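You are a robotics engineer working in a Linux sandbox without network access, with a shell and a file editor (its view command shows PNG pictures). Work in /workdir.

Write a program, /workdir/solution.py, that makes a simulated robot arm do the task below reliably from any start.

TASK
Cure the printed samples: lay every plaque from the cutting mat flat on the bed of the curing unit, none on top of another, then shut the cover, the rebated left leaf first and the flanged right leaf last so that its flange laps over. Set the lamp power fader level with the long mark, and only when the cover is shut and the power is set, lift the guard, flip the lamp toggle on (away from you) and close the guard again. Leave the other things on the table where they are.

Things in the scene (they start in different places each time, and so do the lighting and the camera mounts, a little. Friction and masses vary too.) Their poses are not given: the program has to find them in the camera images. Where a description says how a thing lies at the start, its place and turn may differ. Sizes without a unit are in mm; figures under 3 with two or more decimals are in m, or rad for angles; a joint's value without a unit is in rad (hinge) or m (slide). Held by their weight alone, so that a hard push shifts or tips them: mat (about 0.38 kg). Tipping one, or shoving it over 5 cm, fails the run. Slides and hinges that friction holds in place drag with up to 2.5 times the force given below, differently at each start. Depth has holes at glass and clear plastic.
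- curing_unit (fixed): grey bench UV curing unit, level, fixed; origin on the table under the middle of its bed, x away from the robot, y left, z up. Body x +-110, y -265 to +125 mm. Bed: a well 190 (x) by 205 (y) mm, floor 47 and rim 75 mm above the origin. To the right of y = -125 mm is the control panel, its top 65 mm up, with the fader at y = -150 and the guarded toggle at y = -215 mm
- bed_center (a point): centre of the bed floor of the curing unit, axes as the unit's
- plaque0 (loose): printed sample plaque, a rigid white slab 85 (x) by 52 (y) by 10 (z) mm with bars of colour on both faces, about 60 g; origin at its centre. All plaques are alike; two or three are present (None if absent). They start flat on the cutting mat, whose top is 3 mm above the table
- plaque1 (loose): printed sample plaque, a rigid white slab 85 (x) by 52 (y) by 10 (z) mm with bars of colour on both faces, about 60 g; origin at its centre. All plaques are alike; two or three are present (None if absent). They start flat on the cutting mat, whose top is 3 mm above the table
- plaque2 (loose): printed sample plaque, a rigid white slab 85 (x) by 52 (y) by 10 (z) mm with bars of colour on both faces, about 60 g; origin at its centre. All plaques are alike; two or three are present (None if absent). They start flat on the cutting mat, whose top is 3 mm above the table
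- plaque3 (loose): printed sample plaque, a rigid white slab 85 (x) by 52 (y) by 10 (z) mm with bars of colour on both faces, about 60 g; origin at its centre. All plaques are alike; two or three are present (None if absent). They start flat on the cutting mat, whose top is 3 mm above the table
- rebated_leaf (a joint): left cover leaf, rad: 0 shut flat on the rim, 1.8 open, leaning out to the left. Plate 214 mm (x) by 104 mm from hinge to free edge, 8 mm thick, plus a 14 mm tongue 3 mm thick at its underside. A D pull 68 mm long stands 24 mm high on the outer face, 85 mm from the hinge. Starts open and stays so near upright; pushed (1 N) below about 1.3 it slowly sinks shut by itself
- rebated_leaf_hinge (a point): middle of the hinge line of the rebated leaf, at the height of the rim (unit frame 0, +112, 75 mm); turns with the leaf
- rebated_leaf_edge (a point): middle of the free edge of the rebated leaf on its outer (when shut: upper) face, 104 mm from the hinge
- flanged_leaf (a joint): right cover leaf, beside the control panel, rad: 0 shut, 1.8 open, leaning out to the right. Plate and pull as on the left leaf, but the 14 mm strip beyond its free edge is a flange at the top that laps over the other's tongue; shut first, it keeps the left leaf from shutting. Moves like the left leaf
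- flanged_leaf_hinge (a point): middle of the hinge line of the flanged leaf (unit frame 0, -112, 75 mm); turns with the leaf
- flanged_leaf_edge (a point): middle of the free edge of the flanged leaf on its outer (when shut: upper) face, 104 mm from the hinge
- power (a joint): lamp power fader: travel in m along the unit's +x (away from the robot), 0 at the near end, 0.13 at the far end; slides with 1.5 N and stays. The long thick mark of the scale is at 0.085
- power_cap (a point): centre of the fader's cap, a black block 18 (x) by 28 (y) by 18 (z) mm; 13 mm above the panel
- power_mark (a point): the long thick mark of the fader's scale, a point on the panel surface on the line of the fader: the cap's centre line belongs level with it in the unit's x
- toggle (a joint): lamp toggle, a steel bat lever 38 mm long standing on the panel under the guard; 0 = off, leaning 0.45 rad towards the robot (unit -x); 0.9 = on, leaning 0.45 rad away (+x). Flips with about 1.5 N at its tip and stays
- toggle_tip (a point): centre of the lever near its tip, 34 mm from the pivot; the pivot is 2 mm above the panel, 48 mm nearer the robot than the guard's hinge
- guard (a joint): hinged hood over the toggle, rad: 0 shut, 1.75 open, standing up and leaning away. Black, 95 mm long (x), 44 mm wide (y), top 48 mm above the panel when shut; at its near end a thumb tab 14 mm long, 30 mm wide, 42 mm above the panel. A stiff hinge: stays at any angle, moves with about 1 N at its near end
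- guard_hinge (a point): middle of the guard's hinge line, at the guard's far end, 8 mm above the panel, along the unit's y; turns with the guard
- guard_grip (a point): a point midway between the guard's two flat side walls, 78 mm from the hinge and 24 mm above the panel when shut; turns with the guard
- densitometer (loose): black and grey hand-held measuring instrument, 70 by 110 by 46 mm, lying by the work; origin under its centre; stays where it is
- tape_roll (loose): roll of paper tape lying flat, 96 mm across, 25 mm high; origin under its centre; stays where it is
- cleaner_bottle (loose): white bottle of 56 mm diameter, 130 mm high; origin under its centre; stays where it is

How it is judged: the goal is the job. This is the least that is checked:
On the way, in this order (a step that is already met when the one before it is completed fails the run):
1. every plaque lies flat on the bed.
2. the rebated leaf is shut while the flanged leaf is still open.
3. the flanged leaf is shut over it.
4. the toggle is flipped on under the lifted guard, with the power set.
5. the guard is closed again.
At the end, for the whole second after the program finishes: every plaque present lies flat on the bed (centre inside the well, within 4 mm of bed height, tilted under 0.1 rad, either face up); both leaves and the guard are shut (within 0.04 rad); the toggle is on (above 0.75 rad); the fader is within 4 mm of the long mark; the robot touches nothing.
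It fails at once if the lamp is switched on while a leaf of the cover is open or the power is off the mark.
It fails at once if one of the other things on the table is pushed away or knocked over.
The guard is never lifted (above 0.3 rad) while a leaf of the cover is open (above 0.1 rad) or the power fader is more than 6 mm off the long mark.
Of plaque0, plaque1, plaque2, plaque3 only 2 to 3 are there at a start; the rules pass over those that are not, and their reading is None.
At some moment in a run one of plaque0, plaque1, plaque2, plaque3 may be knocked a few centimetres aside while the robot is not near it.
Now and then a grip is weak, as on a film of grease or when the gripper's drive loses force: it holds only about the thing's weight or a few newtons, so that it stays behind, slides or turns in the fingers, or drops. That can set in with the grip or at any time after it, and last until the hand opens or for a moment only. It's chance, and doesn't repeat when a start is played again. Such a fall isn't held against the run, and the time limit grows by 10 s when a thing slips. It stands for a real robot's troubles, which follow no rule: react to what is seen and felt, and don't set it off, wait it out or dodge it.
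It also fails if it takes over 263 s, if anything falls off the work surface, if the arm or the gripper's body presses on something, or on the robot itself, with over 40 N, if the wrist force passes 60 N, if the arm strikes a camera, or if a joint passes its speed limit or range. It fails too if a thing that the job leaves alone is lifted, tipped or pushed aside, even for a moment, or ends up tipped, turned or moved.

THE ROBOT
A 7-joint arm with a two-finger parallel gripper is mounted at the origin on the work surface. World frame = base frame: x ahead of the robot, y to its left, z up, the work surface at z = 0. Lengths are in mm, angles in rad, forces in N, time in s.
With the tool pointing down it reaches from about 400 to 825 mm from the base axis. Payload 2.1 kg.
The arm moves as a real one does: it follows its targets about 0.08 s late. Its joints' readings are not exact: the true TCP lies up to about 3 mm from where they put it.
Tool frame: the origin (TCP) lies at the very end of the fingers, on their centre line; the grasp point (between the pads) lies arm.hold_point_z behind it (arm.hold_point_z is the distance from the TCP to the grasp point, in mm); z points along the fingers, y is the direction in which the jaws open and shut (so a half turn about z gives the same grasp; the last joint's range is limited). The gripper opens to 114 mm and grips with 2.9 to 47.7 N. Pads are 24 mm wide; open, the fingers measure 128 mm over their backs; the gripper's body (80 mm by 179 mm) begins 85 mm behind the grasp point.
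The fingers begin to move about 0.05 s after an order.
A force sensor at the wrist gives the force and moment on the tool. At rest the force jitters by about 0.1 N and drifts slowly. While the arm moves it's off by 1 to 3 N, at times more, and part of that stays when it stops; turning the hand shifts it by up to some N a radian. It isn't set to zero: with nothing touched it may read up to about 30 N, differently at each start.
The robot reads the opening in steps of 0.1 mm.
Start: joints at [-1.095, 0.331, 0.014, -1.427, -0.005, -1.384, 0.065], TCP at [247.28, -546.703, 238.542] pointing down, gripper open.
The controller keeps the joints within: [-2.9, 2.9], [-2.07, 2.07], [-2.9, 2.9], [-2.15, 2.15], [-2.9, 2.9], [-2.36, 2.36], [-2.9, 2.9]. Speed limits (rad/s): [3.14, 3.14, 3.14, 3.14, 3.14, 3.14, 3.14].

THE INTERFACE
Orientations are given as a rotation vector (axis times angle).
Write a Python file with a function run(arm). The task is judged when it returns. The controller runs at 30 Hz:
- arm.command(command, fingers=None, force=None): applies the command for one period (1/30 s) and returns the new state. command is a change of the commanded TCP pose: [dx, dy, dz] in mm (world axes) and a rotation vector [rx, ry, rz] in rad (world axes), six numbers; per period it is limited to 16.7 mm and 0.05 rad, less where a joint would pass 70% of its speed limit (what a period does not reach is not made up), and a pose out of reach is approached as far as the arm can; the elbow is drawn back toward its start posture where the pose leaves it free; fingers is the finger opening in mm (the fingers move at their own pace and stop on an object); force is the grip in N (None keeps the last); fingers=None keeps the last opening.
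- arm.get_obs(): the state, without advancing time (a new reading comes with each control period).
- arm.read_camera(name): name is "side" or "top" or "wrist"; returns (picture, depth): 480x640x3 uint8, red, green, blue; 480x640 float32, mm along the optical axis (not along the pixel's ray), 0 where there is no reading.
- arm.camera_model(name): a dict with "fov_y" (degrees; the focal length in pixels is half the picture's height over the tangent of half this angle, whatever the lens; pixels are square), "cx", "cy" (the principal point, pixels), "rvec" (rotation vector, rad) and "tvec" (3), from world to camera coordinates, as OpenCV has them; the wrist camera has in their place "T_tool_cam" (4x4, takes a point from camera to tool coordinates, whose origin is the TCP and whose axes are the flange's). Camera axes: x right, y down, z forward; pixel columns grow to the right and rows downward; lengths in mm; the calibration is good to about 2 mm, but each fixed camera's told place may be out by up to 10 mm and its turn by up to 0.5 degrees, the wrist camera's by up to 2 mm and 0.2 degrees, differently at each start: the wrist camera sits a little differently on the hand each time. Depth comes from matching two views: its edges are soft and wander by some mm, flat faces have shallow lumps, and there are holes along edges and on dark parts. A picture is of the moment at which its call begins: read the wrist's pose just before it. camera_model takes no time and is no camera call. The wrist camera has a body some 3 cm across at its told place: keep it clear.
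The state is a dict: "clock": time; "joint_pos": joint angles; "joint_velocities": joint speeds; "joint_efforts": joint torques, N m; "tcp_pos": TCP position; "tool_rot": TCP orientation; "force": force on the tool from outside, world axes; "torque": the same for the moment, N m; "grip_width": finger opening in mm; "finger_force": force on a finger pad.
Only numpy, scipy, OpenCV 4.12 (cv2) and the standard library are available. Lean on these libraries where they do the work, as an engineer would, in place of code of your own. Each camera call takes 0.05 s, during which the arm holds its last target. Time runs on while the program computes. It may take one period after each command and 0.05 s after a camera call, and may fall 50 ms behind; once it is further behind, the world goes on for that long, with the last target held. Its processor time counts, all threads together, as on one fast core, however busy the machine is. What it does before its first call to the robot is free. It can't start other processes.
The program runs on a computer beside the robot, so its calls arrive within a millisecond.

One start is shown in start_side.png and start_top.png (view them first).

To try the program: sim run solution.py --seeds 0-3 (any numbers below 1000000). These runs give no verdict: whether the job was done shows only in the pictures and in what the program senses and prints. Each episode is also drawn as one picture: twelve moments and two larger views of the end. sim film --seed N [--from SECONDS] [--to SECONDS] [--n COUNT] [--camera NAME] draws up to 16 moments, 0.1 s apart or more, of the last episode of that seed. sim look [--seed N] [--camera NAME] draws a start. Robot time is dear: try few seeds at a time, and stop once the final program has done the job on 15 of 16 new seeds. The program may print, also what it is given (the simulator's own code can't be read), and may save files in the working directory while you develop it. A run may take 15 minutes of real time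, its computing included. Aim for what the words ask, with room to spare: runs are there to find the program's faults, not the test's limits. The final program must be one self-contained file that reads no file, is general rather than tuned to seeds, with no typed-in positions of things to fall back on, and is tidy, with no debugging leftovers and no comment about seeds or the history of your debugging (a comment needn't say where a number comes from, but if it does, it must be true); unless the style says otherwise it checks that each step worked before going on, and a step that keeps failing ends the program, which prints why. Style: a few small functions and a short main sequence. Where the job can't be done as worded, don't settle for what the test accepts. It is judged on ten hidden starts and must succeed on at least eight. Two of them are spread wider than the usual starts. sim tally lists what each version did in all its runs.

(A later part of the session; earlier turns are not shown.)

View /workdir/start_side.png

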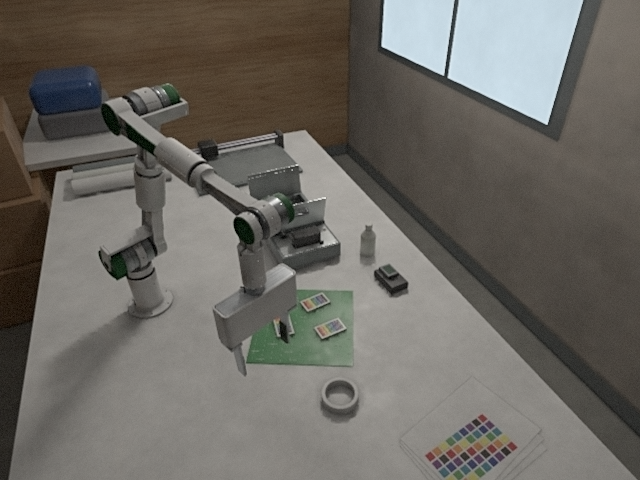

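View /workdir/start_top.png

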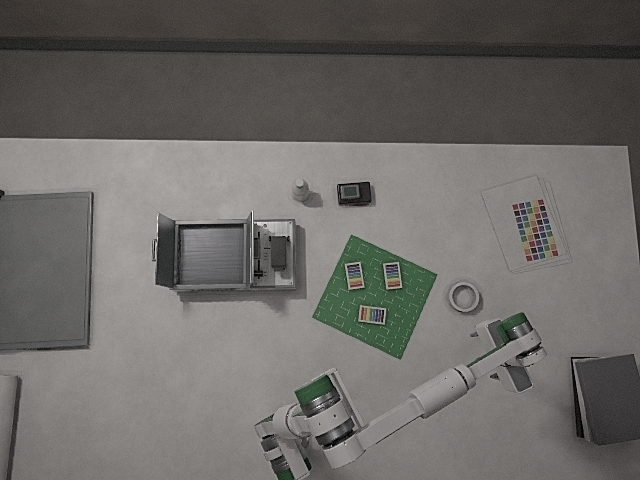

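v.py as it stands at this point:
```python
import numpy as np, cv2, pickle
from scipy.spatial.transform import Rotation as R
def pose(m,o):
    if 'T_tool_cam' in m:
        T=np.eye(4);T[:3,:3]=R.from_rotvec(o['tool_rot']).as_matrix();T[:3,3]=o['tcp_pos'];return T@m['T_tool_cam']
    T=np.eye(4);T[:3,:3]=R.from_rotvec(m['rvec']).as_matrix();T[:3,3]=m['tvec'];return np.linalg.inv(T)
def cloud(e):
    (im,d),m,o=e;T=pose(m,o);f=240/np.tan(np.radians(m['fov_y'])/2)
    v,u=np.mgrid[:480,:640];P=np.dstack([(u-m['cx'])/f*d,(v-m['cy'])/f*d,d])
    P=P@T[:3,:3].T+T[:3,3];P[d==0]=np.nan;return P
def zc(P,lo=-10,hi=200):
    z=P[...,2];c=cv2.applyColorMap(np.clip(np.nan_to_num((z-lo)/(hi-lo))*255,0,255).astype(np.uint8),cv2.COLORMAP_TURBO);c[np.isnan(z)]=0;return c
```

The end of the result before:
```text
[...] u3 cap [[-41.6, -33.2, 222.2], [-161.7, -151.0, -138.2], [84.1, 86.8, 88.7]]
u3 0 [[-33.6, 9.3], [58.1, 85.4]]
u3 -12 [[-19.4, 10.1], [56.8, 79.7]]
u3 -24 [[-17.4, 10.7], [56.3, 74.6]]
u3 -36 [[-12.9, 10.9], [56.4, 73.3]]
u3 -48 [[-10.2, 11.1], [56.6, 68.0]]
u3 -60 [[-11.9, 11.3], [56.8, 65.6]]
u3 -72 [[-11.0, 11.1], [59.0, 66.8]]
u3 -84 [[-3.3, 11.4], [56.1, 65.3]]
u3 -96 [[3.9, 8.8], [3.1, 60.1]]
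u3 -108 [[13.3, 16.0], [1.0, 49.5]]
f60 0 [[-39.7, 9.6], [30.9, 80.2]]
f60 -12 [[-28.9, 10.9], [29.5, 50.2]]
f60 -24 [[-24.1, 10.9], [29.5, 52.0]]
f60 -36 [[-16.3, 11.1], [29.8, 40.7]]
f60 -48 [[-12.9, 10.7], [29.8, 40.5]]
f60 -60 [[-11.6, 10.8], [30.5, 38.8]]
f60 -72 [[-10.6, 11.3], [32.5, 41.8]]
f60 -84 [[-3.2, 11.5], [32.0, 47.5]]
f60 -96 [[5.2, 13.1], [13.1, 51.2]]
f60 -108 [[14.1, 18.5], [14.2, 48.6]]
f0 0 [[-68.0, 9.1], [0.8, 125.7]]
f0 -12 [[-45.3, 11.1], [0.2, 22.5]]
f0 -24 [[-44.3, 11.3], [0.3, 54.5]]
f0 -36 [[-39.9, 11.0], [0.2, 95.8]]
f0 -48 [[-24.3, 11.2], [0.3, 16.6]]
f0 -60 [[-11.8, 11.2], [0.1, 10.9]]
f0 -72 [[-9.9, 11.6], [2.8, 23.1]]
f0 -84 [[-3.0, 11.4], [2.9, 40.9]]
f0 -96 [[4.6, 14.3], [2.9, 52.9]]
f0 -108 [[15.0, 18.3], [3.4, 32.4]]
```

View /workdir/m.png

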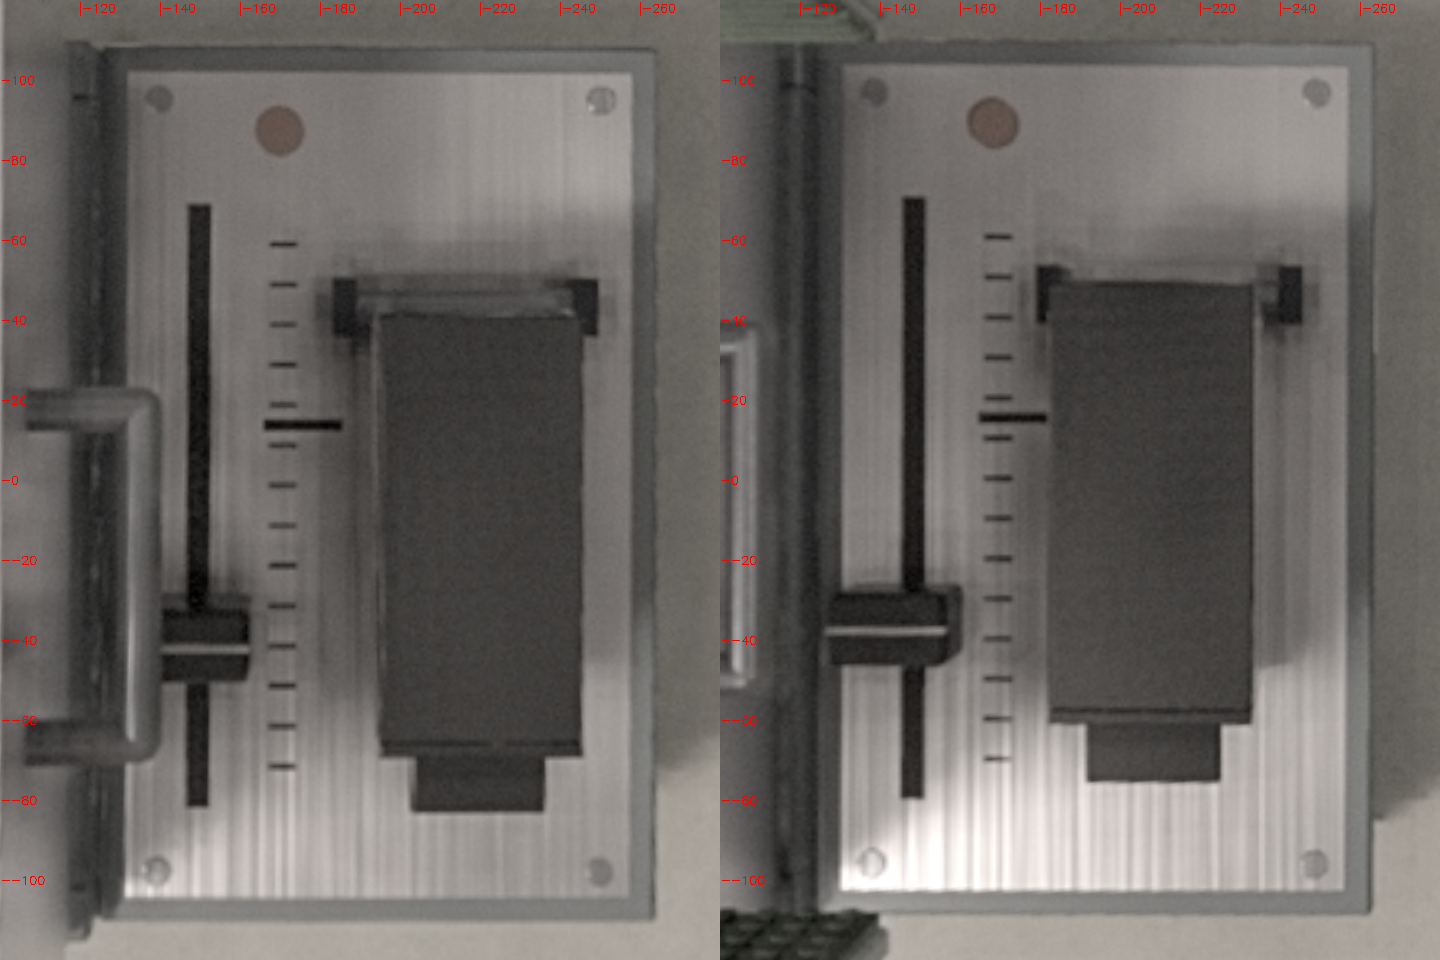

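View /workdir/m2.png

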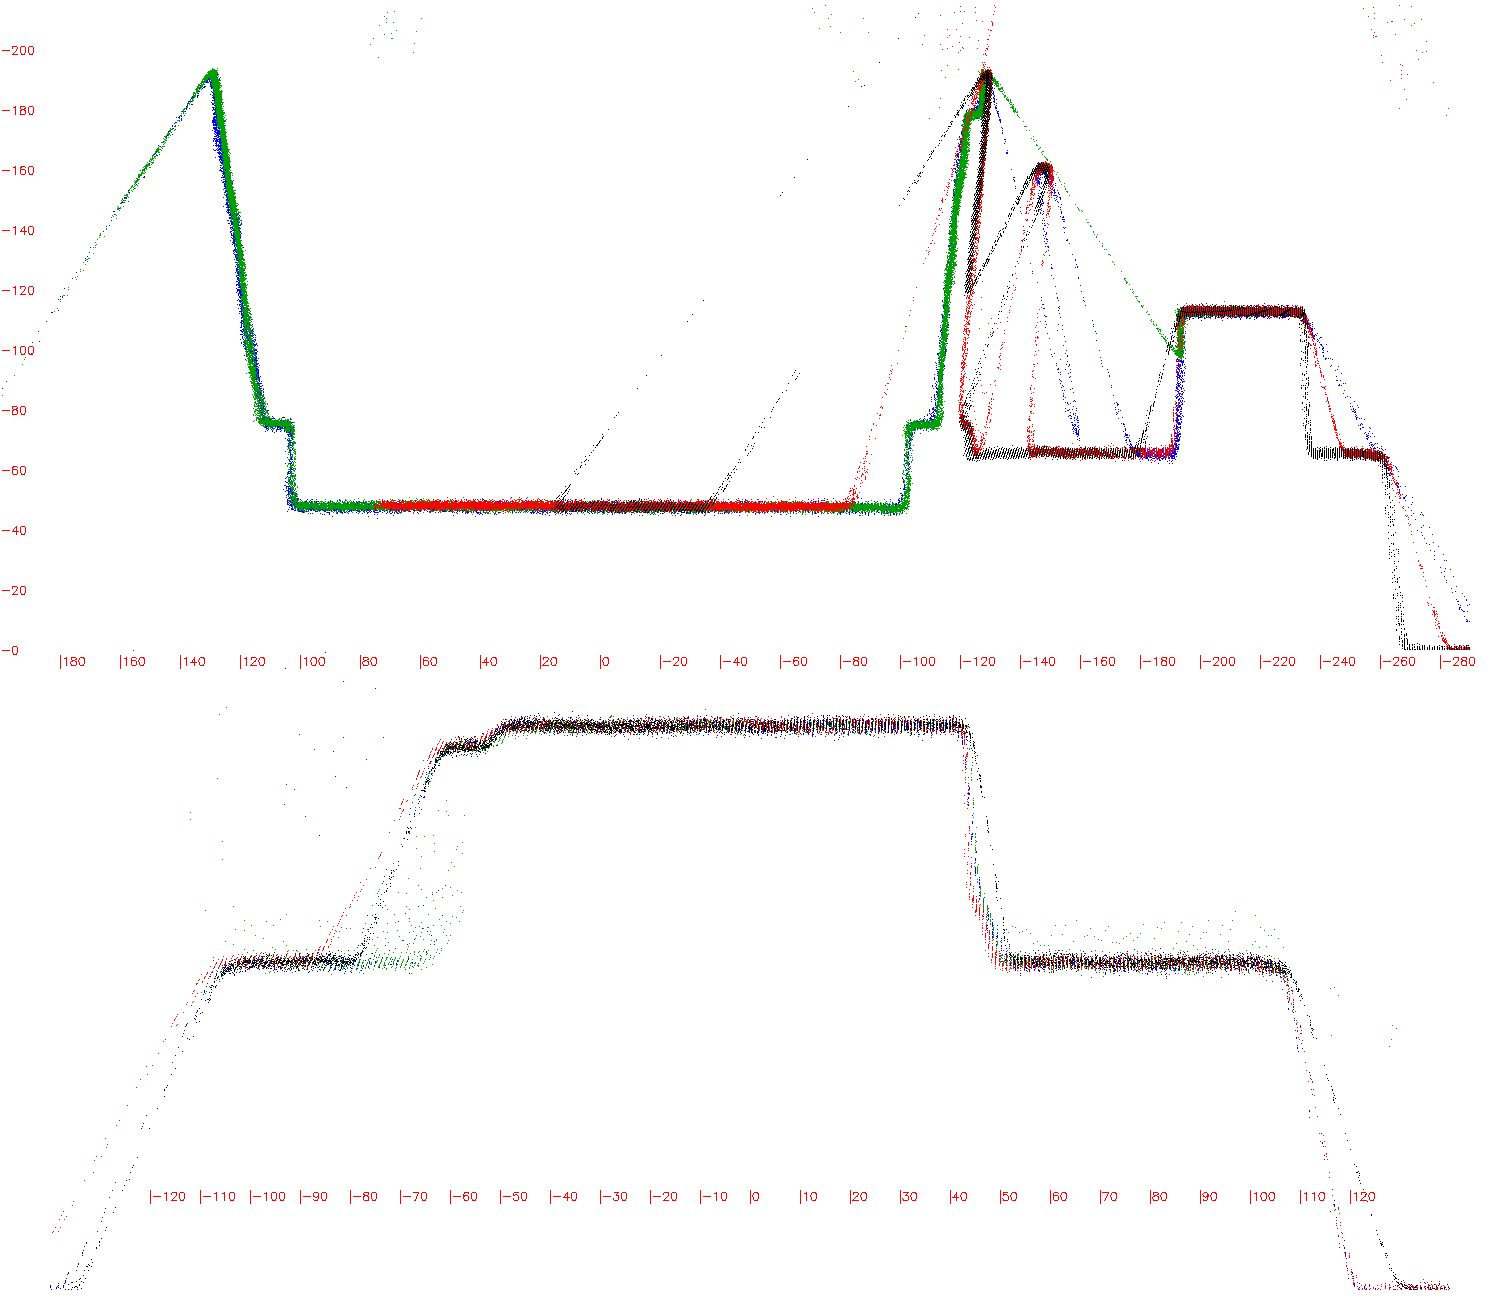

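```bash
cd /workdir; cat > a2.py <<'E'
from v import *
e=pickle.load(open('d/e1.pkl','rb'))['mat'];P=cloud(e)
m=cv2.morphologyEx(((P[...,2]>8.5)&(P[...,2]<18)).astype(np.uint8),cv2.MORPH_OPEN,np.ones((3,3)))
n,l,s,c=cv2.connectedComponentsWithStats(m);out=[]
for k in range(1,n):
    Q=P[l==k];(cx,cy),(w,h),a=cv2.minAreaRect(Q[:,:2].astype('f'))
    if not(45<min(w,h)<62 and 78<max(w,h)<95):continue
    a=np.radians(a+(90 if h>w else 0));print(cx,cy,w,h,np.median(Q[:,2]))
    (im,d),mm,o=e;T=np.linalg.inv(pose(mm,o));f=240/np.tan(np.radians(mm['fov_y'])/2)
    i,j=np.mgrid[-280:280,-400:400]/8;W=np.dstack([j,i,0*i])@R.from_euler('z',a).as_matrix().T+[cx,cy,np.median(Q[:,2])];C=W@T[:3,:3].T+T[:3,3]
    o=cv2.remap(im[...,::-1],(C[...,0]/C[...,2]*f+mm['cx']).astype('f'),(C[...,1]/C[...,2]*f+mm['cy']).astype('f'),1)
    hsv=cv2.cvtColor(o,cv2.COLOR_BGR2HSV)
    if not out:print([(x//8-50,*np.median(hsv[200:360,x],axis=0).astype(int).tolist()) for x in range(0,800,16)])
    out.append(np.hstack([o,cv2.applyColorMap(hsv[...,1],cv2.COLORMAP_TURBO)]))
cv2.imwrite('m.png',np.vstack(out[:2]))
E
python3 a2.py
```

View /workdir/m.png

```text
461.20050048828125 -407.17327880859375 55.185184478759766 87.62142944335938 12.394701216243647
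[(-50, 61, 67, 104), (-48, 61, 67, 92), (-46, 58, 83, 53), (-44, 49, 48, 58), (-42, 23, 12, 166), (-40, 15, 15, 169), (-38, 15, 15, 173), (-36, 13, 26, 89), (-34, 13, 32, 70), (-32, 11, 29, 71), (-30, 8, 28, 76), (-28, 166, 19, 164), (-26, 154, 55, 97), (-24, 151, 64, 103), (-22, 151, 61, 100), (-20, 148, 32, 131), (-18, 128, 35, 131), (-16, 120, 68, 102), (-14, 119, 74, 107), (-12, 118, 65, 98), (-10, 109, 31, 159), (-8, 98, 59, 114), (-6, 97, 78, 117), (-4, 96, 76, 116), (-2, 91, 48, 116), (0, 64, 26, 153), (2, 53, 61, 117), (4, 52, 70, 121), (6, 49, 68, 117), (8, 39, 50, 144), (10, 27, 64, 159), (12, 26, 85, 164), (14, 25, 89, 164), (16, 24, 80, 165), (18, 18, 78, 172), (20, 13, 110, 154), (22, 12, 120, 164), (24, 12, 116, 162), (26, 11, 91, 169), (28, 5, 81, 166), (30, 0, 118, 133), (32, 0, 123, 141), (34, 0, 112, 129), (36, 3, 49, 172), (38, 9, 23, 175), (40, 24, 15, 170), (42, 48, 27, 132), (44, 60, 73, 79), (46, 62, 82, 94), (48, 63, 82, 103)]
427.9534912109375 -244.24508666992188 56.56843185424805 88.7080307006836 12.850132977629187
343.25482177734375 -296.13580322265625 56.81788635253906 87.0655288696289 12.738362631615132
```

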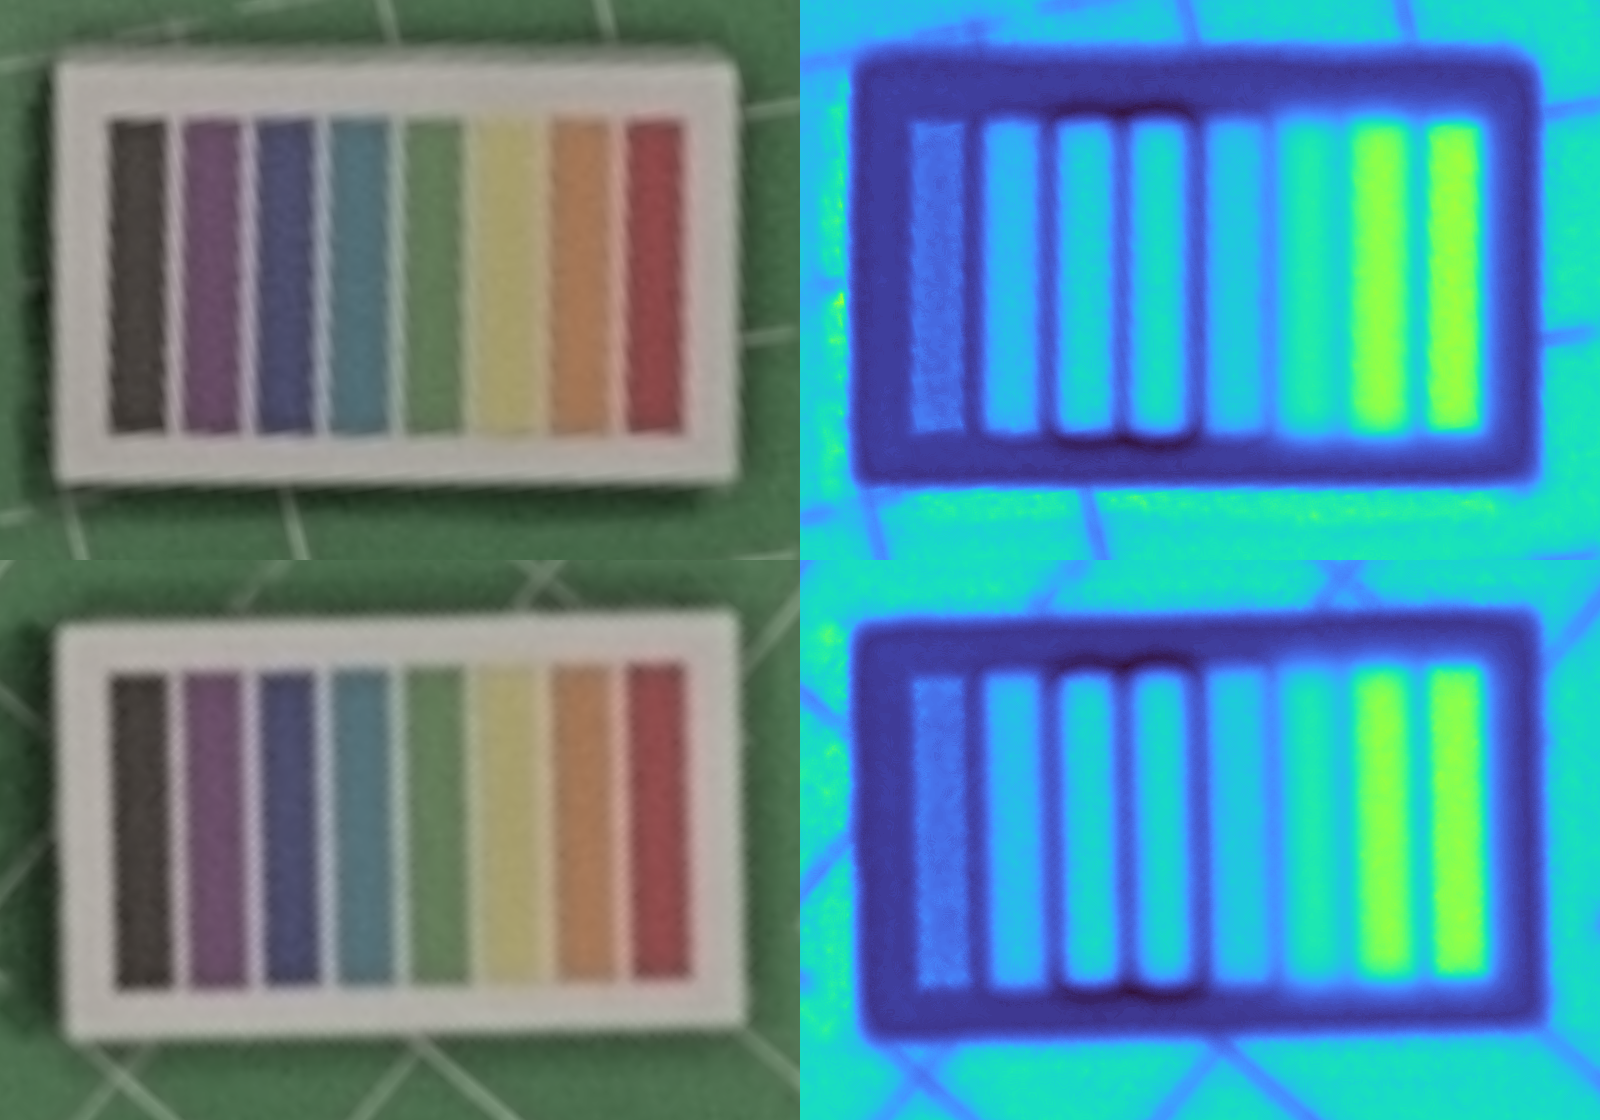

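```bash
cd /workdir; cat > solution.py <<'E'
"""Load the UV curing unit, shut its cover, set the power and switch the lamp on.

Lengths are in mm. A hand pose is the 6-vector (x, y, z, yaw, lean_x, lean_y):
the tool points down, turned by yaw, then leaned by a world rotation vector.
"""
from collections import deque, namedtuple
from itertools import product

import cv2
import numpy as np
from scipy.optimize import least_squares
from scipy.spatial.transform import Rotation

RATE = 30
TRAVEL_Z = 235                      # fingertips clear the open leaves
FULL_OPEN = 114
TRIES = 4

# The unit, in its own frame.
WELL = np.array([95, 102.5])        # half sizes
FLOOR_Z, RIM_Z, PANEL_Z = 47, 75, 65
LEAF_HINGE_Y, LEAF_THICK = 112, 8
LEFT, RIGHT = 1, -1
FADER_Y, CAP_TOP_Z = -150, 87
GUARD_Y, GUARD_HINGE = -215, np.array([45, 73])         # hinge as (x, z)
GUARD_LENGTH, GUARD_TOP = 95, 40                        # from the hinge
TOGGLE_PIVOT, TOGGLE_LEAN = np.array([-3, 67]), 0.45
SLOT = np.array([42, 49])           # places on the bed, mirrored into its four corners

# A plaque, in its own frame: origin on its upper face, red bar towards +x.
PLAQUE = np.array([85, 52])
BAR_PITCH, BAR_SIZE = 9.25, (7.2, 39)
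BAR_GREYS = (66, 85, 80, 104, 109, 156, 130, 94)        # black to red, on a white of 170
GRIP_DEPTH = 7.5                    # fingertips below the upper face

Grasp = namedtuple("Grasp", "score plaque turn shift opening aligned")


class Failed(Exception):
    """A step could not be done."""


# ---------------------------------------------------------------- geometry

class Frame:
    """A rigid placement in the world."""

    def __init__(self, origin, axes):
        self.origin, self.axes = np.array(origin, float), axes

    @classmethod
    def level(cls, origin, yaw):
        return cls(origin, Rotation.from_euler("z", yaw).as_matrix())

    @property
    def yaw(self):
        return np.arctan2(self.axes[1, 0], self.axes[0, 0])

    @property
    def tilt(self):
        return np.arccos(np.clip(self.axes[2, 2], -1, 1))

    def world(self, points):
        return np.asarray(points, float) @ self.axes.T + self.origin

    def local(self, points):
        return (points - self.origin) @ self.axes


def wrap(angle):
    return (angle + np.pi) % (2 * np.pi) - np.pi


def hand(point, yaw, lean=(0, 0)):
    """Hand pose, with the yaw counted so that the last joint does not wind up."""
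    bearing = np.arctan2(point[1], point[0])
    return np.r_[point, bearing + wrap(yaw - bearing), lean]


def rotation(pose):
    return Rotation.from_rotvec([pose[4], pose[5], 0]) * Rotation.from_euler("ZX", [pose[3], np.pi])


def backed_off(pose, distance):
    return np.r_[pose[:3] - distance * rotation(pose).apply([0, 0, 1]), pose[3:]]


def grid(*axes):
    return np.stack(np.meshgrid(*axes, indexing="ij"), -1)


# ---------------------------------------------------------------- cameras

class View:
    """One picture with its depth, as points in the world."""

    def __init__(self, arm, name):
        state, model = arm.get_obs(), arm.camera_model(name)
        self.image, depth = arm.read_camera(name)
        self.grey = cv2.cvtColor(self.image, cv2.COLOR_RGB2GRAY).astype(np.float32)
        self.focal = 240 / np.tan(np.radians(model["fov_y"]) / 2)
        self.centre = np.array([model["cx"], model["cy"]])
        rays = (grid(np.arange(480), np.arange(640))[..., ::-1] - self.centre) / self.focal
        points = np.dstack([rays * depth[..., None], depth])
        self.valid = depth > 0
        if name == "wrist":
            tool = Frame(state["tcp_pos"], Rotation.from_rotvec(state["tool_rot"]).as_matrix())
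            mount = np.asarray(model["T_tool_cam"])
            self.camera = Frame(tool.world(mount[:3, 3]), tool.axes @ mount[:3, :3])
            own = self.valid & (points @ mount[2, :3] + mount[2, 3] < 8)
            smooth = cv2.medianBlur(depth, 3)
            step = cv2.morphologyEx(smooth, cv2.MORPH_GRADIENT, np.ones((3, 3)))
            # Drop the hand itself and the points smeared across jumps in depth.
            self.valid &= (cv2.dilate(own.astype(np.uint8), np.ones((11, 11))) == 0) & (step < 14)
        else:
            axes = Rotation.from_rotvec(model["rvec"]).as_matrix().T
            self.camera = Frame(-axes @ model["tvec"], axes)
        self.points = self.camera.world(points)
        self.cloud = self.points[self.valid]

    def sample(self, image, points):
        """Values of an image at a grid of world points."""
        seen = self.camera.local(points)
        pixels = seen[..., :2] / seen[..., 2:] * self.focal + self.centre
        return cv2.remap(image, pixels.astype(np.float32), None, cv2.INTER_LINEAR)

    def hsv(self):
        return cv2.split(cv2.cvtColor(cv2.GaussianBlur(self.image, (3, 3), 0), cv2.COLOR_RGB2HSV))


# ---------------------------------------------------------------- motion

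class Robot:
    """Smooth, force-guarded moves that servo on the measured pose."""

    def __init__(self, arm):
        self.arm = arm
        self.state = arm.get_obs()
        axes = Rotation.from_rotvec(self.state["tool_rot"]).as_matrix()
        self.pose = hand(self.state["tcp_pos"], Frame((0, 0, 0), axes).yaw)
        self.recent = deque([self.pose] * 3, maxlen=3)      # the arm lags its targets

    def step(self, pose, gain=0.1):
        """Go on to pose for one period; returns the distance from the lagged target."""
        due = 0.4 * self.recent[0] + 0.6 * self.recent[1]
        measured = Rotation.from_rotvec(self.state["tool_rot"])
        error = np.r_[due[:3] - self.state["tcp_pos"], (rotation(due) * measured.inv()).as_rotvec()]
        change = np.r_[pose[:3] - self.pose[:3], (rotation(pose) * rotation(self.pose).inv()).as_rotvec()]
        self.state = self.arm.command(change + gain * np.clip(error, -8, 8))
        self.pose = pose
        self.recent.append(pose)
        return np.linalg.norm(error[:3])

    def settle(self):
        for count in range(RATE):
            if self.step(self.pose, 0.15) < 0.4 and count >= 5:
                break

    def follow(self, path, seconds, limit=25):
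        """Trace path(0..1). Stops short and returns False if the force changes by limit."""
        rest = self.state["force"]
        for s in (1 - np.cos(np.linspace(0, np.pi, int(seconds * RATE) + 2)[1:])) / 2:
            self.step(path(s))
            if np.linalg.norm(self.state["force"] - rest) > limit:
                self.step(self.recent[0], 0)
                return False
        return True

    def move(self, pose, speed=400, limit=25):
        """Straight move at a given peak speed; False if something was in the way."""
        start, change = self.pose, pose - self.pose
        seconds = np.pi / 2 * max(np.linalg.norm(change[:3]) / speed, np.linalg.norm(change[3:]) / 1.3)
        seconds = max(seconds, np.sqrt(np.linalg.norm(change[:3]) / 300))
        return self.follow(lambda s: start + s * change, seconds, limit)

    def travel(self, pose, height=TRAVEL_Z):
        """Up, across at a safe height and down to pose."""
        corners = [np.r_[p[:2], max(p[2], height), p[3:]] for p in (self.pose, pose)]
        for corner in corners + [pose]:
            if not np.allclose(corner, self.pose) and not self.move(corner):
                raise Failed("the arm met something on its way")
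        self.settle()

    def fingers(self, opening, force=None, wait=True):
        self.state = self.arm.command(np.zeros(6), fingers=opening, force=force)
        widths = deque(maxlen=7)
        for _ in range(3 * RATE if wait else 0):
            self.step(self.pose, 0)
            widths.append(self.state["grip_width"])
            if len(widths) == widths.maxlen and np.ptp(widths) < 0.3:
                break

    def holds(self, width):
        return abs(self.state["grip_width"] - width) < 5

    def look(self, point, yaw, height=TRAVEL_Z, via=TRAVEL_Z):
        """Wrist view with point in the part of the picture that the fingers leave free."""
        spot = point[:2] - 40 * np.array([np.cos(yaw), np.sin(yaw)])
        self.travel(hand(np.r_[spot, height], yaw), via)
        self.fingers(FULL_OPEN)
        return View(self.arm, "wrist")


# ---------------------------------------------------------------- finding things

def find_mat(top):
    """Centre of the largest green patch on the table."""
    hue, saturation, _ = top.hsv()
    green = (hue > 40) & (hue < 90) & (saturation > 45) & top.valid & (abs(top.points[..., 2]) < 35)
    patches = cv2.morphologyEx(green.astype(np.uint8), cv2.MORPH_CLOSE, np.ones((5, 5)))
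    count, labels, stats, _ = cv2.connectedComponentsWithStats(patches)
    if count < 2:
        raise Failed("the cutting mat is not in view")
    points = top.points[green & (labels == 1 + np.argmax(stats[1:, cv2.CC_STAT_AREA]))]
    return np.r_[cv2.minAreaRect(points[:, :2].astype(np.float32))[0], 0]


def find_unit(top):
    """Rough frame of the unit: its footprint matched against what stands on the table."""
    cell, corner, shape = 5, np.array([100, -800]), (180, 320)
    index = np.floor((top.cloud[:, :2] - corner) / cell).astype(int)
    inside = np.all((index >= 0) & (index < shape), axis=1)
    raised = np.zeros(shape, np.float32)
    raised[tuple(index[inside].T)] = np.where(abs(top.cloud[inside, 2] - 120) < 92, 1, -1)
    span = np.arange(-56, 57) * cell
    matches = []
    for yaw in np.arange(-0.8, 0.8, 0.025):
        x, y, _ = Frame.level((0, 0, 0), yaw).local(grid(span, span, [0])[:, :, 0]).transpose(2, 0, 1)
        body = (abs(x) < 110) & (abs(y) < 195)
        margin = (abs(x) < 140) & (y > -225) & (y < 195)
        fit = cv2.filter2D(raised, -1, (2 * body - margin).astype(np.float32), borderType=cv2.BORDER_CONSTANT)
        _, score, _, place = cv2.minMaxLoc(fit)
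        matches.append((score, yaw, place[::-1]))
    _, yaw, place = max(matches)
    middle = Frame.level(np.r_[corner + (np.array(place) + 0.5) * cell, 0], yaw)
    return Frame.level(middle.world([0, 70, 0]), yaw)


def fit_well(view, unit):
    """Exact frame of the unit, from the floor and the walls of its empty well."""
    x, y, z = unit.local(view.cloud).T
    floor = np.median(z[(abs(x) < 60) & (abs(y) < 60)])
    near = (abs(x) < WELL[0] + 30) & (abs(y) < WELL[1] + 30)
    bed = view.cloud[near & (abs(z - floor) < 3)]
    walls = view.cloud[near & (abs(z - floor - 14) < 8)]
    if abs(floor - FLOOR_Z) > 8 or len(walls) < 200:
        raise Failed("the well of the curing unit was not found")

    def misfit(guess):
        frame = Frame.level(np.r_[guess[:2], 0], guess[2])
        return np.max(abs(frame.local(walls)[:, :2]) - WELL, axis=1)

    start = np.r_[np.median(bed[:, :2], axis=0), unit.yaw]
    fit = least_squares(misfit, start, loss="cauchy", f_scale=2, x_scale=(1, 1, 0.01))
    if np.median(abs(fit.fun)) > 3:
        raise Failed("the well of the curing unit does not have the expected shape")
    return Frame.level(np.r_[fit.x[:2], unit.origin[2] + floor - FLOOR_Z], fit.x[2])


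def face_frame(points, origin, along):
    """Frame on the plane through points, z up, as near as may be to origin and along."""
    middle = points.mean(axis=0)
    normal = np.linalg.eigh(np.cov(points.T))[1][:, 0]
    normal *= np.sign(normal[2])
    across = np.cross(normal, along)
    across /= np.linalg.norm(across)
    origin = origin - normal * ((origin - middle) @ normal)
    return Frame(origin, np.column_stack([np.cross(across, normal), across, normal]))


def match_bars(view, frame):
    """Align a guessed plaque frame with the printed bars; returns (correlation, frame)."""
    face = grid(np.arange(-40, 40.1, 0.5), np.arange(-24, 24.1, 0.5), [0])[:, :, 0]
    bar = np.clip(np.floor(face[..., 0] / BAR_PITCH), -4, 3).astype(int)
    inked = (abs(face[..., 0] - (bar + 0.5) * BAR_PITCH) < BAR_SIZE[0] / 2) & (abs(face[..., 1]) < BAR_SIZE[1] / 2)
    template = np.where(inked, np.take(BAR_GREYS, bar + 4), 170).astype(np.float32)
    score = 0
    for _ in range(2):
        rows, columns = (view.sample(index.astype(np.float32), frame.world(face[10:-10:4, 10:-10:4])).astype(int)
                         for index in np.indices(view.grey.shape))
        points = view.points[rows, columns][view.valid[rows, columns]]
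        if len(points) < 200:
            return 0, frame
        frame = face_frame(points, frame.origin, frame.axes[:, 0])
        try:
            score, warp = cv2.findTransformECC(
                template, view.sample(view.grey, frame.world(face)), np.eye(2, 3, dtype=np.float32),
                cv2.MOTION_EUCLIDEAN, (cv2.TERM_CRITERIA_COUNT | cv2.TERM_CRITERIA_EPS, 20, 1e-3), None, 7)
        except cv2.error:
            return 0, frame
        middle = (np.array(template.shape[::-1]) - 1) / 2
        shift = (warp @ np.r_[middle, 1] - middle)[::-1] * 0.5
        frame = Frame(frame.world(np.r_[shift, 0]), frame.axes @ Rotation.from_euler("z", np.arcsin(warp[0, 1])).as_matrix())
    return score, frame


def find_plaques(view):
    """Frames of the plaques in view, each grown from its red and orange bars."""
    hue, saturation, value = view.hsv()
    warm = ((hue > 167) | (hue < 19)) & (saturation > 55) & (value > 35)
    patches = cv2.morphologyEx(warm.astype(np.uint8), cv2.MORPH_CLOSE, np.ones((3, 3)))
    count, labels, stats, _ = cv2.connectedComponentsWithStats(patches)
    plaques = []
    for label in 1 + np.flatnonzero(stats[1:, cv2.CC_STAT_AREA] > 100):
        points = view.points[(labels == label) & view.valid]
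        if len(points) < 60:
            continue
        spread, axes = np.linalg.eigh(np.cov(points.T))
        if not 28 < np.sqrt(12 * spread[2]) < 50:
            continue
        middle = points.mean(axis=0)
        guesses = [face_frame(points, middle - 3 * BAR_PITCH * along, along) for along in (axes[:, 1], -axes[:, 1])]
        score, plaque = max((match_bars(view, guess) for guess in guesses), key=lambda match: match[0])
        if score > 0.75:
            plaques.append(plaque)
    return plaques


def leaf_angle(view, unit, side):
    """Opening of a leaf, from its outer face on both sides of the pull."""
    x, y, z = unit.local(view.cloud).T
    inward, up = LEAF_HINGE_Y - side * y, z - RIM_Z
    radius = np.hypot(inward, up)
    face = (abs(abs(x) - 65) < 20) & (abs(radius - 80) < 15) & (up > 0)
    if face.sum() < 100:
        raise Failed("a leaf of the cover cannot be seen")
    return np.median(np.arctan2(up[face], inward[face]) - np.arcsin(LEAF_THICK / radius[face]))


def fit_panel(view, unit):
    """The unit's frame, trimmed on the panel's surface and the top of the shut guard."""
    x, y, z = unit.local(view.cloud).T
    rise = np.median(z[(abs(x) < 90) & (abs(y + 175) < 8)]) - PANEL_Z
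    top = (abs(x) < 35) & (abs(y - GUARD_Y) < 35) & (abs(z - rise - GUARD_HINGE[1] - GUARD_TOP) < 3)
    if top.sum() < 300:
        raise Failed("the guard was not found on the panel")
    return Frame(unit.world([0, np.mean(np.percentile(y[top], [3, 97])) - GUARD_Y, rise]), unit.axes)


def find_line(view, unit, y_range, z, sign):
    """Unit x of a thin line across the fader's travel, bright (sign 1) or dark (sign -1)."""
    xs = np.arange(-80, 70, 0.25)
    strip = view.sample(view.grey, unit.world(grid(xs, np.linspace(*y_range, 15), [z])[:, :, 0]))
    profile = sign * np.log(cv2.blur(np.median(strip, axis=1), (1, 5)).ravel() + 10)
    contrast = profile[16:-16] - np.maximum(profile[:-32], profile[32:])
    if contrast.max() < 0.15:
        raise Failed("the fader's cap or its long mark cannot be seen")
    return xs[16 + np.argmax(contrast)]


def guard_angle(view, unit):
    """The angle at which the guard's top and front explain most of the points."""
    x, y, z = unit.local(view.cloud).T
    near = (abs(y - GUARD_Y) < 14) & (abs(x - 20) < 110) & (z > PANEL_Z + 12)
    back, up = GUARD_HINGE[0] - x[near], z[near] - GUARD_HINGE[1]
    angles = np.arange(-0.1, 1.9, 0.005)[:, None]
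    along = back * np.cos(angles) + up * np.sin(angles)
    out = up * np.cos(angles) - back * np.sin(angles)
    top = np.clip(3 - abs(out - GUARD_TOP), 0, None) * (abs(along - GUARD_LENGTH / 2) < GUARD_LENGTH / 2)
    front = np.clip(3 - abs(along - GUARD_LENGTH), 0, None) * (abs(out - GUARD_TOP / 2) < GUARD_TOP / 2)
    support = (top + front).sum(axis=1)
    if support.max() < 200:
        raise Failed("the guard cannot be seen")
    return angles[np.argmax(support), 0]


def toggle_is_on(view, unit):
    """Whether the lever is seen leaning away rather than towards the robot."""
    x, y, z = unit.local(view.cloud).T
    ahead, up = x - TOGGLE_PIVOT[0], z - TOGGLE_PIVOT[1]
    lever = (abs(y - GUARD_Y) < 8) & (abs(ahead) < 28) & (abs(up - 30) < 12)
    if lever.sum() < 10:
        raise Failed("the toggle cannot be seen")
    return np.median(np.arctan2(ahead[lever], up[lever])) > TOGGLE_LEAN / 2


# ---------------------------------------------------------------- plaques

def obstacles(view, unit, around):
    """Points near a place: those seen, and the open leaves, which depth catches badly edge-on."""
    sheet = grid(np.arange(-107, 108, 4), np.arange(0, 119, 3)).reshape(-1, 2)
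    leaves = [np.column_stack([sheet[:, 0], side * (LEAF_HINGE_Y + 0.08 * sheet[:, 1]), RIM_Z + sheet[:, 1]])
              for side in (LEFT, RIGHT)]
    points = np.vstack([view.cloud[::3], unit.world(np.vstack(leaves))])
    return points[np.linalg.norm(points[:, :2] - around[:2], axis=1) < 180]


def clearance(points, pose, opening, load=None):
    """Sideways room for the hand, and a load of given half sizes, coming in along its axis."""
    seen = Frame(pose[:3], rotation(pose).as_matrix()).local(points)
    x, y, z = seen[seen[:, 2] < -2.5].T
    gaps = [np.maximum(abs(x) - 12, abs(y) - opening / 2 - 9),                          # fingers
            np.maximum(np.maximum(abs(x) - 40, abs(y) - 90) - 4, z + 92),               # body
            np.maximum(np.maximum(abs(x - 70), abs(y + 10)) - 22, z + 158)]             # camera
    if load is not None:
        gaps.append(np.maximum(abs(x) - load[0], abs(y) - load[1]))
    return np.sort(np.r_[np.min(gaps, axis=0), [99] * 5])[4]        # a few points may be noise


def grasp_pose(grasp, plaque):
    """Hand pose for a grasp: turn counts quarter turns, shift is along the pads."""
    heading = plaque.axes @ [np.cos(grasp.turn * np.pi / 2), np.sin(grasp.turn * np.pi / 2), 0]
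    point = plaque.world([0, 0, -GRIP_DEPTH]) + grasp.shift * heading
    axis = np.cross([0, 0, 1], plaque.axes[:, 2])
    lean = axis / np.sinc(plaque.tilt / np.pi) * grasp.aligned
    heading = Rotation.from_rotvec(-lean).apply(heading)
    return hand(point, np.arctan2(heading[1], heading[0]), lean[:2])


def grasp_width(grasp):
    return PLAQUE[0] if grasp.turn % 2 else PLAQUE[1]


def plan_grasp(view, unit, plaque):
    """The best grasp that has room, preferably across the middle of the plaque; None if none has."""
    points = obstacles(view, unit, plaque.origin)
    points = points[np.any(abs(plaque.local(points) + (0, 0, 4)) > np.r_[PLAQUE / 2 + 4, 9], axis=1)]
    points = points[plaque.local(points)[:, 2] > -25]
    alignments = (0,) if plaque.tilt < 0.1 else (1, 0.5, 0)
    grasps = []
    for turn, shift, play, aligned in product(range(4), (0, -14, 14), (20, 11), alignments):
        grasp = Grasp(0, plaque, turn, shift, 0, aligned)
        pose, opening = grasp_pose(grasp, plaque), grasp_width(grasp) + play
        twist = abs(pose[3] - np.arctan2(pose[1], pose[0]))
        if twist > 2.4 or np.linalg.norm(pose[4:]) > 0.7:
            continue
        room = clearance(points, pose, opening)
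        cost = 6 * (turn % 2) + abs(shift) / 7 - play / 5 + 0.2 * twist + 10 * (1 - aligned) * plaque.tilt
        if room > 1:
            grasps.append(grasp._replace(score=min(room, 8) - cost, opening=opening))
    return max(grasps, key=lambda grasp: grasp.score, default=None)


def plan_place(view, unit, shift=0):
    """Hand pose over a free place on the bed, a corner if possible; None if there is no room."""
    points = obstacles(view, unit, unit.origin)
    points = points[unit.local(points)[:, 2] > FLOOR_Z + 4]
    places = []
    for x, y in product(np.linspace(-SLOT[0], SLOT[0], 5), np.linspace(SLOT[1], -SLOT[1], 5)):
        yaw = unit.yaw + (np.pi / 2 if y <= 0 else -np.pi / 2)      # camera towards the middle
        pose = hand(unit.world([x, y, FLOOR_Z + 10 - GRIP_DEPTH]), yaw)
        room = clearance(points, pose, PLAQUE[1] + 11, PLAQUE / 2)
        if room > 2:
            places.append((min(room, 6) + (abs(x) + abs(y)) / 10 - y / 1000, pose))
    return max(places, key=lambda place: place[0])[1] if places else None


def pick(robot, grasp):
    """Take a closer look, grip and lift; False if the plaque has moved or did not come along."""
    robot.travel(backed_off(grasp_pose(grasp, grasp.plaque), 150))
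    robot.fingers(grasp.opening, wait=False)
    robot.move(backed_off(grasp_pose(grasp, grasp.plaque), 80), 200, 12)
    robot.settle()
    for plaque in find_plaques(View(robot.arm, "wrist")):
        if np.linalg.norm(plaque.origin - grasp.plaque.origin) < 6 and abs(wrap(plaque.yaw - grasp.plaque.yaw)) < 0.15:
            break
    else:
        return False
    pose = grasp_pose(grasp, plaque)
    if robot.move(backed_off(pose, 18), 150, 12):
        robot.settle()
        robot.move(pose, 35, 7)
    if np.linalg.norm(robot.pose[:3] - pose[:3]) < 4:
        robot.fingers(0, 30)
    robot.move(backed_off(robot.pose, 60), 150)
    if not robot.holds(grasp_width(grasp)):
        robot.fingers(grasp.opening)
        return False
    return True


def put(robot, grasp, pose):
    """Carry the held plaque to pose and let it go where it touches down."""
    pose = np.r_[pose[:3] + rotation(pose).apply([grasp.shift, 0, 0]), pose[3:]]
    robot.travel(np.r_[pose[:2], TRAVEL_Z, pose[3:]])
    if not robot.holds(grasp_width(grasp)):
        print("a plaque slipped out on the way")
        return
    if robot.move(backed_off(pose, 20), 200, 10):
        robot.settle()
        robot.move(backed_off(pose, -1), 30, 5)
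    robot.fingers(grasp_width(grasp) + 11)
    robot.move(backed_off(robot.pose, 40), 120)


def lies_on_bed(unit, plaque):
    x, y, z = unit.local(plaque.origin)
    return abs(x) < WELL[0] and abs(y) < WELL[1] and abs(z - FLOOR_Z - 10) < 2.5 and plaque.tilt < 0.06


def search(robot, unit, mat):
    """Plaques that are not laid yet, with the view of them: on the mat, else around the unit."""
    around = [unit.world([x, y, 0]) for x, y in ((0, -210), (-120, -60), (150, -60), (0, 200))]
    for place in [mat] + around:
        view = robot.look(place, np.arctan2(place[1], place[0]), 330)
        yield view, [plaque for plaque in find_plaques(view) if not lies_on_bed(unit, plaque)]


def load_bed(robot, unit, mat):
    """Move plaques until as many lie flat on the bed as were ever seen, and the mat is bare."""
    total = 2
    for _ in range(10):
        yaw = unit.yaw + np.pi / 2 * np.clip(round(wrap(robot.pose[3] - unit.yaw) / (np.pi / 2)), -1, 1)
        bed = robot.look(unit.origin, yaw)
        seen = find_plaques(bed)
        laid = [plaque for plaque in seen if lies_on_bed(unit, plaque)]
        view, loose = bed, [plaque for plaque in seen if plaque not in laid]
        place = plan_place(bed, unit)
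        if not loose:
            for view, loose in search(robot, unit, mat):
                total = max(total, len(laid) + len(loose))
                if loose or len(laid) == total:
                    break
        if not loose and len(laid) == total:
            return
        if not loose:
            raise Failed(f"{total - len(laid)} of {total} plaques cannot be found")
        grasps = [grasp for grasp in (plan_grasp(view, unit, plaque) for plaque in loose) if grasp]
        if not grasps:
            raise Failed("there is no room to grip a plaque")
        grasp = max(grasps, key=lambda grasp: grasp.score)
        if pick(robot, grasp):
            put(robot, grasp, place)
    raise Failed("the plaques could not all be laid on the bed")


# ---------------------------------------------------------------- cover and controls

def shut_leaf(robot, unit, side):
    """Push a leaf down with the closed fingertips, on its outer face beside the pull."""
    def tip(angle):
        inward = 85 * np.cos(angle) - (LEAF_THICK + 10) * np.sin(angle)
        up = 85 * np.sin(angle) + (LEAF_THICK + 2) * np.cos(angle)
        return hand(unit.world([-65, side * (LEAF_HINGE_Y - inward), RIM_Z + up]), unit.yaw)

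    start, end = 2.05, 0.05
    for _ in range(TRIES):
        robot.fingers(0, 20, wait=False)
        robot.travel(tip(start))
        robot.follow(lambda s: tip(start + s * (end - start)), 1 + 1.5 * start, 10)
        angle = leaf_angle(robot.look(unit.origin, unit.yaw), unit, side)
        if angle < 0.025:
            return
        start, end = min(angle + 0.4, 2.05), -0.05
    raise Failed("a leaf of the cover does not shut")


def look_at_panel(robot, unit, y, yaw):
    return robot.look(unit.world([10, y, 0]), yaw, 200, 200)


def set_power(robot, unit):
    """Slide the cap until its line is level with the long mark; returns the trimmed unit frame."""
    yaw, bias = unit.yaw + np.pi / 2, 0
    for attempt in range(TRIES + 1):
        view = look_at_panel(robot, unit, -175, yaw)
        unit = fit_panel(view, unit)
        cap = find_line(view, unit, (FADER_Y - 11, FADER_Y + 11), CAP_TOP_Z, 1)
        mark = find_line(view, unit, (-182, -177), PANEL_Z, -1)
        if abs(cap - mark) < 1.5:
            return unit
        if attempt and abs(cap - mark) < 5:
            bias += mark - cap
        robot.fingers(40, wait=False)
        grip = hand(unit.world([cap, FADER_Y, PANEL_Z + 9]), yaw)
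        robot.travel(backed_off(grip, 35), 140)
        if robot.move(grip, 70, 8):
            robot.fingers(0, 15)
            robot.move(hand(unit.world([mark + bias, FADER_Y, PANEL_Z + 9]), yaw), 60, 15)
            robot.settle()
            robot.fingers(40)
    raise Failed("the fader does not come level with the long mark")


def swing_guard(robot, unit, goal, tolerance):
    """Pinch the guard's side walls lightly and lead it round its hinge; returns the last view."""
    def grip(angle):
        x = GUARD_HINGE[0] - 78 * np.cos(angle) + 18 * np.sin(angle)
        z = GUARD_HINGE[1] + 78 * np.sin(angle) + 18 * np.cos(angle)
        return hand(unit.world([x, GUARD_Y, z - robot.arm.hold_point_z]), unit.yaw)

    for _ in range(TRIES + 1):
        view = look_at_panel(robot, unit, GUARD_Y, unit.yaw)
        angle = guard_angle(view, unit)
        if abs(angle - goal) < tolerance:
            return
        robot.fingers(66, wait=False)
        robot.travel(backed_off(grip(angle), 55), 200)
        if robot.move(grip(angle), 90, 8):
            robot.fingers(0, 12)
            robot.follow(lambda s: grip(angle + s * (goal - angle)), 1 + 1.7 * abs(goal - angle), 15)
            robot.settle()
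            robot.fingers(66)
    raise Failed("the guard does not follow the hand")


def flip_toggle(robot, unit):
    """Push the lever away with the edge of the closed fingers."""
    def tip(ahead):
        return hand(unit.world([TOGGLE_PIVOT[0] + ahead, GUARD_Y, TOGGLE_PIVOT[1] + 23]), unit.yaw)

    for attempt in range(TRIES):
        robot.fingers(0, 30, wait=False)
        robot.travel(tip(-44), 200)
        robot.move(tip(-5 + 2 * attempt), 30, 9)
        robot.move(tip(-30), 80)
        if toggle_is_on(look_at_panel(robot, unit, GUARD_Y, unit.yaw), unit):
            return
    raise Failed("the toggle does not flip on")


def run(arm):
    robot = Robot(arm)
    try:
        top = View(arm, "top")
        mat, unit = find_mat(top), find_unit(top)
        unit = fit_well(robot.look(unit.origin, unit.yaw), unit)
        load_bed(robot, unit, mat)
        shut_leaf(robot, unit, LEFT)
        shut_leaf(robot, unit, RIGHT)
        unit = set_power(robot, unit)
        swing_guard(robot, unit, 1.7, 0.2)
        flip_toggle(robot, unit)
        swing_guard(robot, unit, 0, 0.025)
        print("done: plaques loaded, cover shut, power set, lamp on, guard closed")
    except Failed as reason:
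        print("stopped:", reason)
E
cat > hooks.py <<'E'

# ---- dev hooks
import pickle, os, time as _t
_L=dict(views=[],trace=[]);_A=[None]
def _fmt(r):
    if isinstance(r,Frame):return f'F({r.origin.round(1)} yaw{r.yaw:.3f} tilt{r.tilt:.3f})'
    if isinstance(r,Grasp):return f'G({r.score:.1f} t{r.turn} s{r.shift} o{r.opening} a{r.aligned})'
    if isinstance(r,(list,tuple)):return '['+', '.join(map(_fmt,r))+']'
    if isinstance(r,(np.ndarray,float,np.floating)):return str(np.round(r,3).tolist())
    return str(r)
def _hook(n):
    f=globals()[n]
    def g(*a,**k):
        r=f(*a,**k);o=_A[0].get_obs();_L['log'].append(f"{o['clock']:.1f} v{len(_L['views'])-1} {n} {_fmt(r)} w{o['grip_width']:.1f} ff{o['finger_force']:.1f}");return r
    globals()[n]=g
_L['log']=[]
for _n in 'find_mat find_unit fit_well find_plaques leaf_angle fit_panel find_line guard_angle toggle_angle toggle_is_on plan_grasp plan_place pick put'.split():
    if _n in globals():_hook(_n)
_fo=Robot.follow
def _follow(s,path,sec,limit=25):
    r=_fo(s,path,sec,limit)
    if not r:_L['log'].append(f"{s.state['clock']:.1f}   contact lim{limit} short by {(path(1)-s.pose)[:3].round(1)}")
    return r
Robot.follow=_follow
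class _Arm:
    def __init__(s,a):s.a=a;s.hold_point_z=a.hold_point_z;s.camera_model=a.camera_model;s.get_obs=a.get_obs
    def read_camera(s,n):
        o=s.a.get_obs();r=s.a.read_camera(n);_L['views'].append((r,s.a.camera_model(n),o));return r
    def command(s,c,fingers=None,force=None):
        if 'INJECT' in globals():fingers=INJECT(s,fingers)
        o=s.a.command(c,fingers=fingers,force=force);_L['trace'].append(np.r_[o['clock'],o['tcp_pos'],_R[0].pose[:3],o['force'],o['grip_width'],o['finger_force'],o['joint_pos']]);return o
_R=[None];_ri=Robot.__init__
def _init(s,a):_ri(s,a);_R[0]=s
Robot.__init__=_init
_run=run
def run(arm):
    _A[0]=arm
    try:_run(_Arm(arm))
    finally:
        tag=f"{abs(_L['views'][0][1]['tvec'][0]):.2f}"
        print('tag',tag);open(f'd/r_{tag}.log','w').write('\n'.join(_L['log'])+'\n')
        pickle.dump(_L,open(f'd/r_{tag}.pkl','wb'))
E
cat > off.py <<'E'
import pickle,sys,numpy as np,cv2
import solution as S
class A:
    def __init__(s,e):s.e=e
    def get_obs(s):return s.e[2]
    def camera_model(s,n):return s.e[1]
    def read_camera(s,n):return s.e[0]
def V(e):return S.View(A(e),'wrist' if 'T_tool_cam' in e[1] else 'top')
def load(t):return pickle.load(open(f'd/r_{t}.pkl','rb'))
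def sheet(t,idx=None,w=4,sc=.75):
    v=load(t)['views'];ims=[]
    for i in idx or range(len(v)):
        im=cv2.resize(v[i][0][0][...,::-1],None,fx=sc,fy=sc,interpolation=3);cv2.putText(im,f"{i} t={v[i][2]['clock']:.0f}",(5,20),0,.7,(0,0,255),2);ims.append(im)
    while len(ims)%w:ims.append(ims[0]*0)
    cv2.imwrite('m.png',np.vstack([np.hstack(ims[i:i+w]) for i in range(0,len(ims),w)]))
E
python3 -c "
from off import *
import time
D=pickle.load(open('d/e1.pkl','rb'));p=lambda f:print(f.origin.round(1),round(f.yaw,3),round(f.tilt,3))
t=V(D['top']);print(S.find_mat(t));u=S.find_unit(t);p(u)
p(S.fit_well(V(D['u0']),u));u=S.fit_well(V(D['u1']),u);p(u)
t0=time.time();v=V(D['mat']);t1=time.time();pl=S.find_plaques(v);print(t1-t0,time.time()-t1)
for q in pl:
  p(q);t0=time.time();print(S.plan_grasp(v,u,q)[2:],time.time()-t0)
print(S.plan_place(V(D['u1']),u),[S.leaf_angle(V(D['u1']),u,s) for s in(1,-1)])
for k in('u2','u3'):
  v=V(D[k]);w=S.fit_panel(v,u);p(w);print(S.find_line(v,w,(-161,-139),87,1),S.find_line(v,w,(-182,-177),65,-1),S.guard_angle(v,w))
"
```

```text
[ 421.36352539 -289.75714111    0.        ]
[561.2 217.    0. ] -0.125 0.0
[548.9 216.2   0.6] -0.107 0.0
[549.4 215.3   0.6] -0.105 0.0
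0.022702932357788086 0.0736384391784668
[ 461.8 -406.9   12.6] 2.984 0.009
(2, 0, np.int64(72), 0) 0.015797138214111328
[ 429.5 -243.5   13.1] 2.028 0.002
(2, 0, np.int64(72), 0) 0.015207052230834961
[ 343.2 -296.2   13. ] -1.369 0.007
(0, 0, np.int64(72), 0) 0.015461206436157227
[502.50367773 170.93440881  50.14515865   1.46613573   0.
   0.        ] [np.float64(1.6142589785912596), np.float64(1.5784844103547977)]
[549.5 216.1   0.7] -0.105 0.0
-35.75 13.5 -0.009999999999999926
[549.5 216.2   0.7] -0.105 0.0
-34.0 15.25 -0.01499999999999993
```

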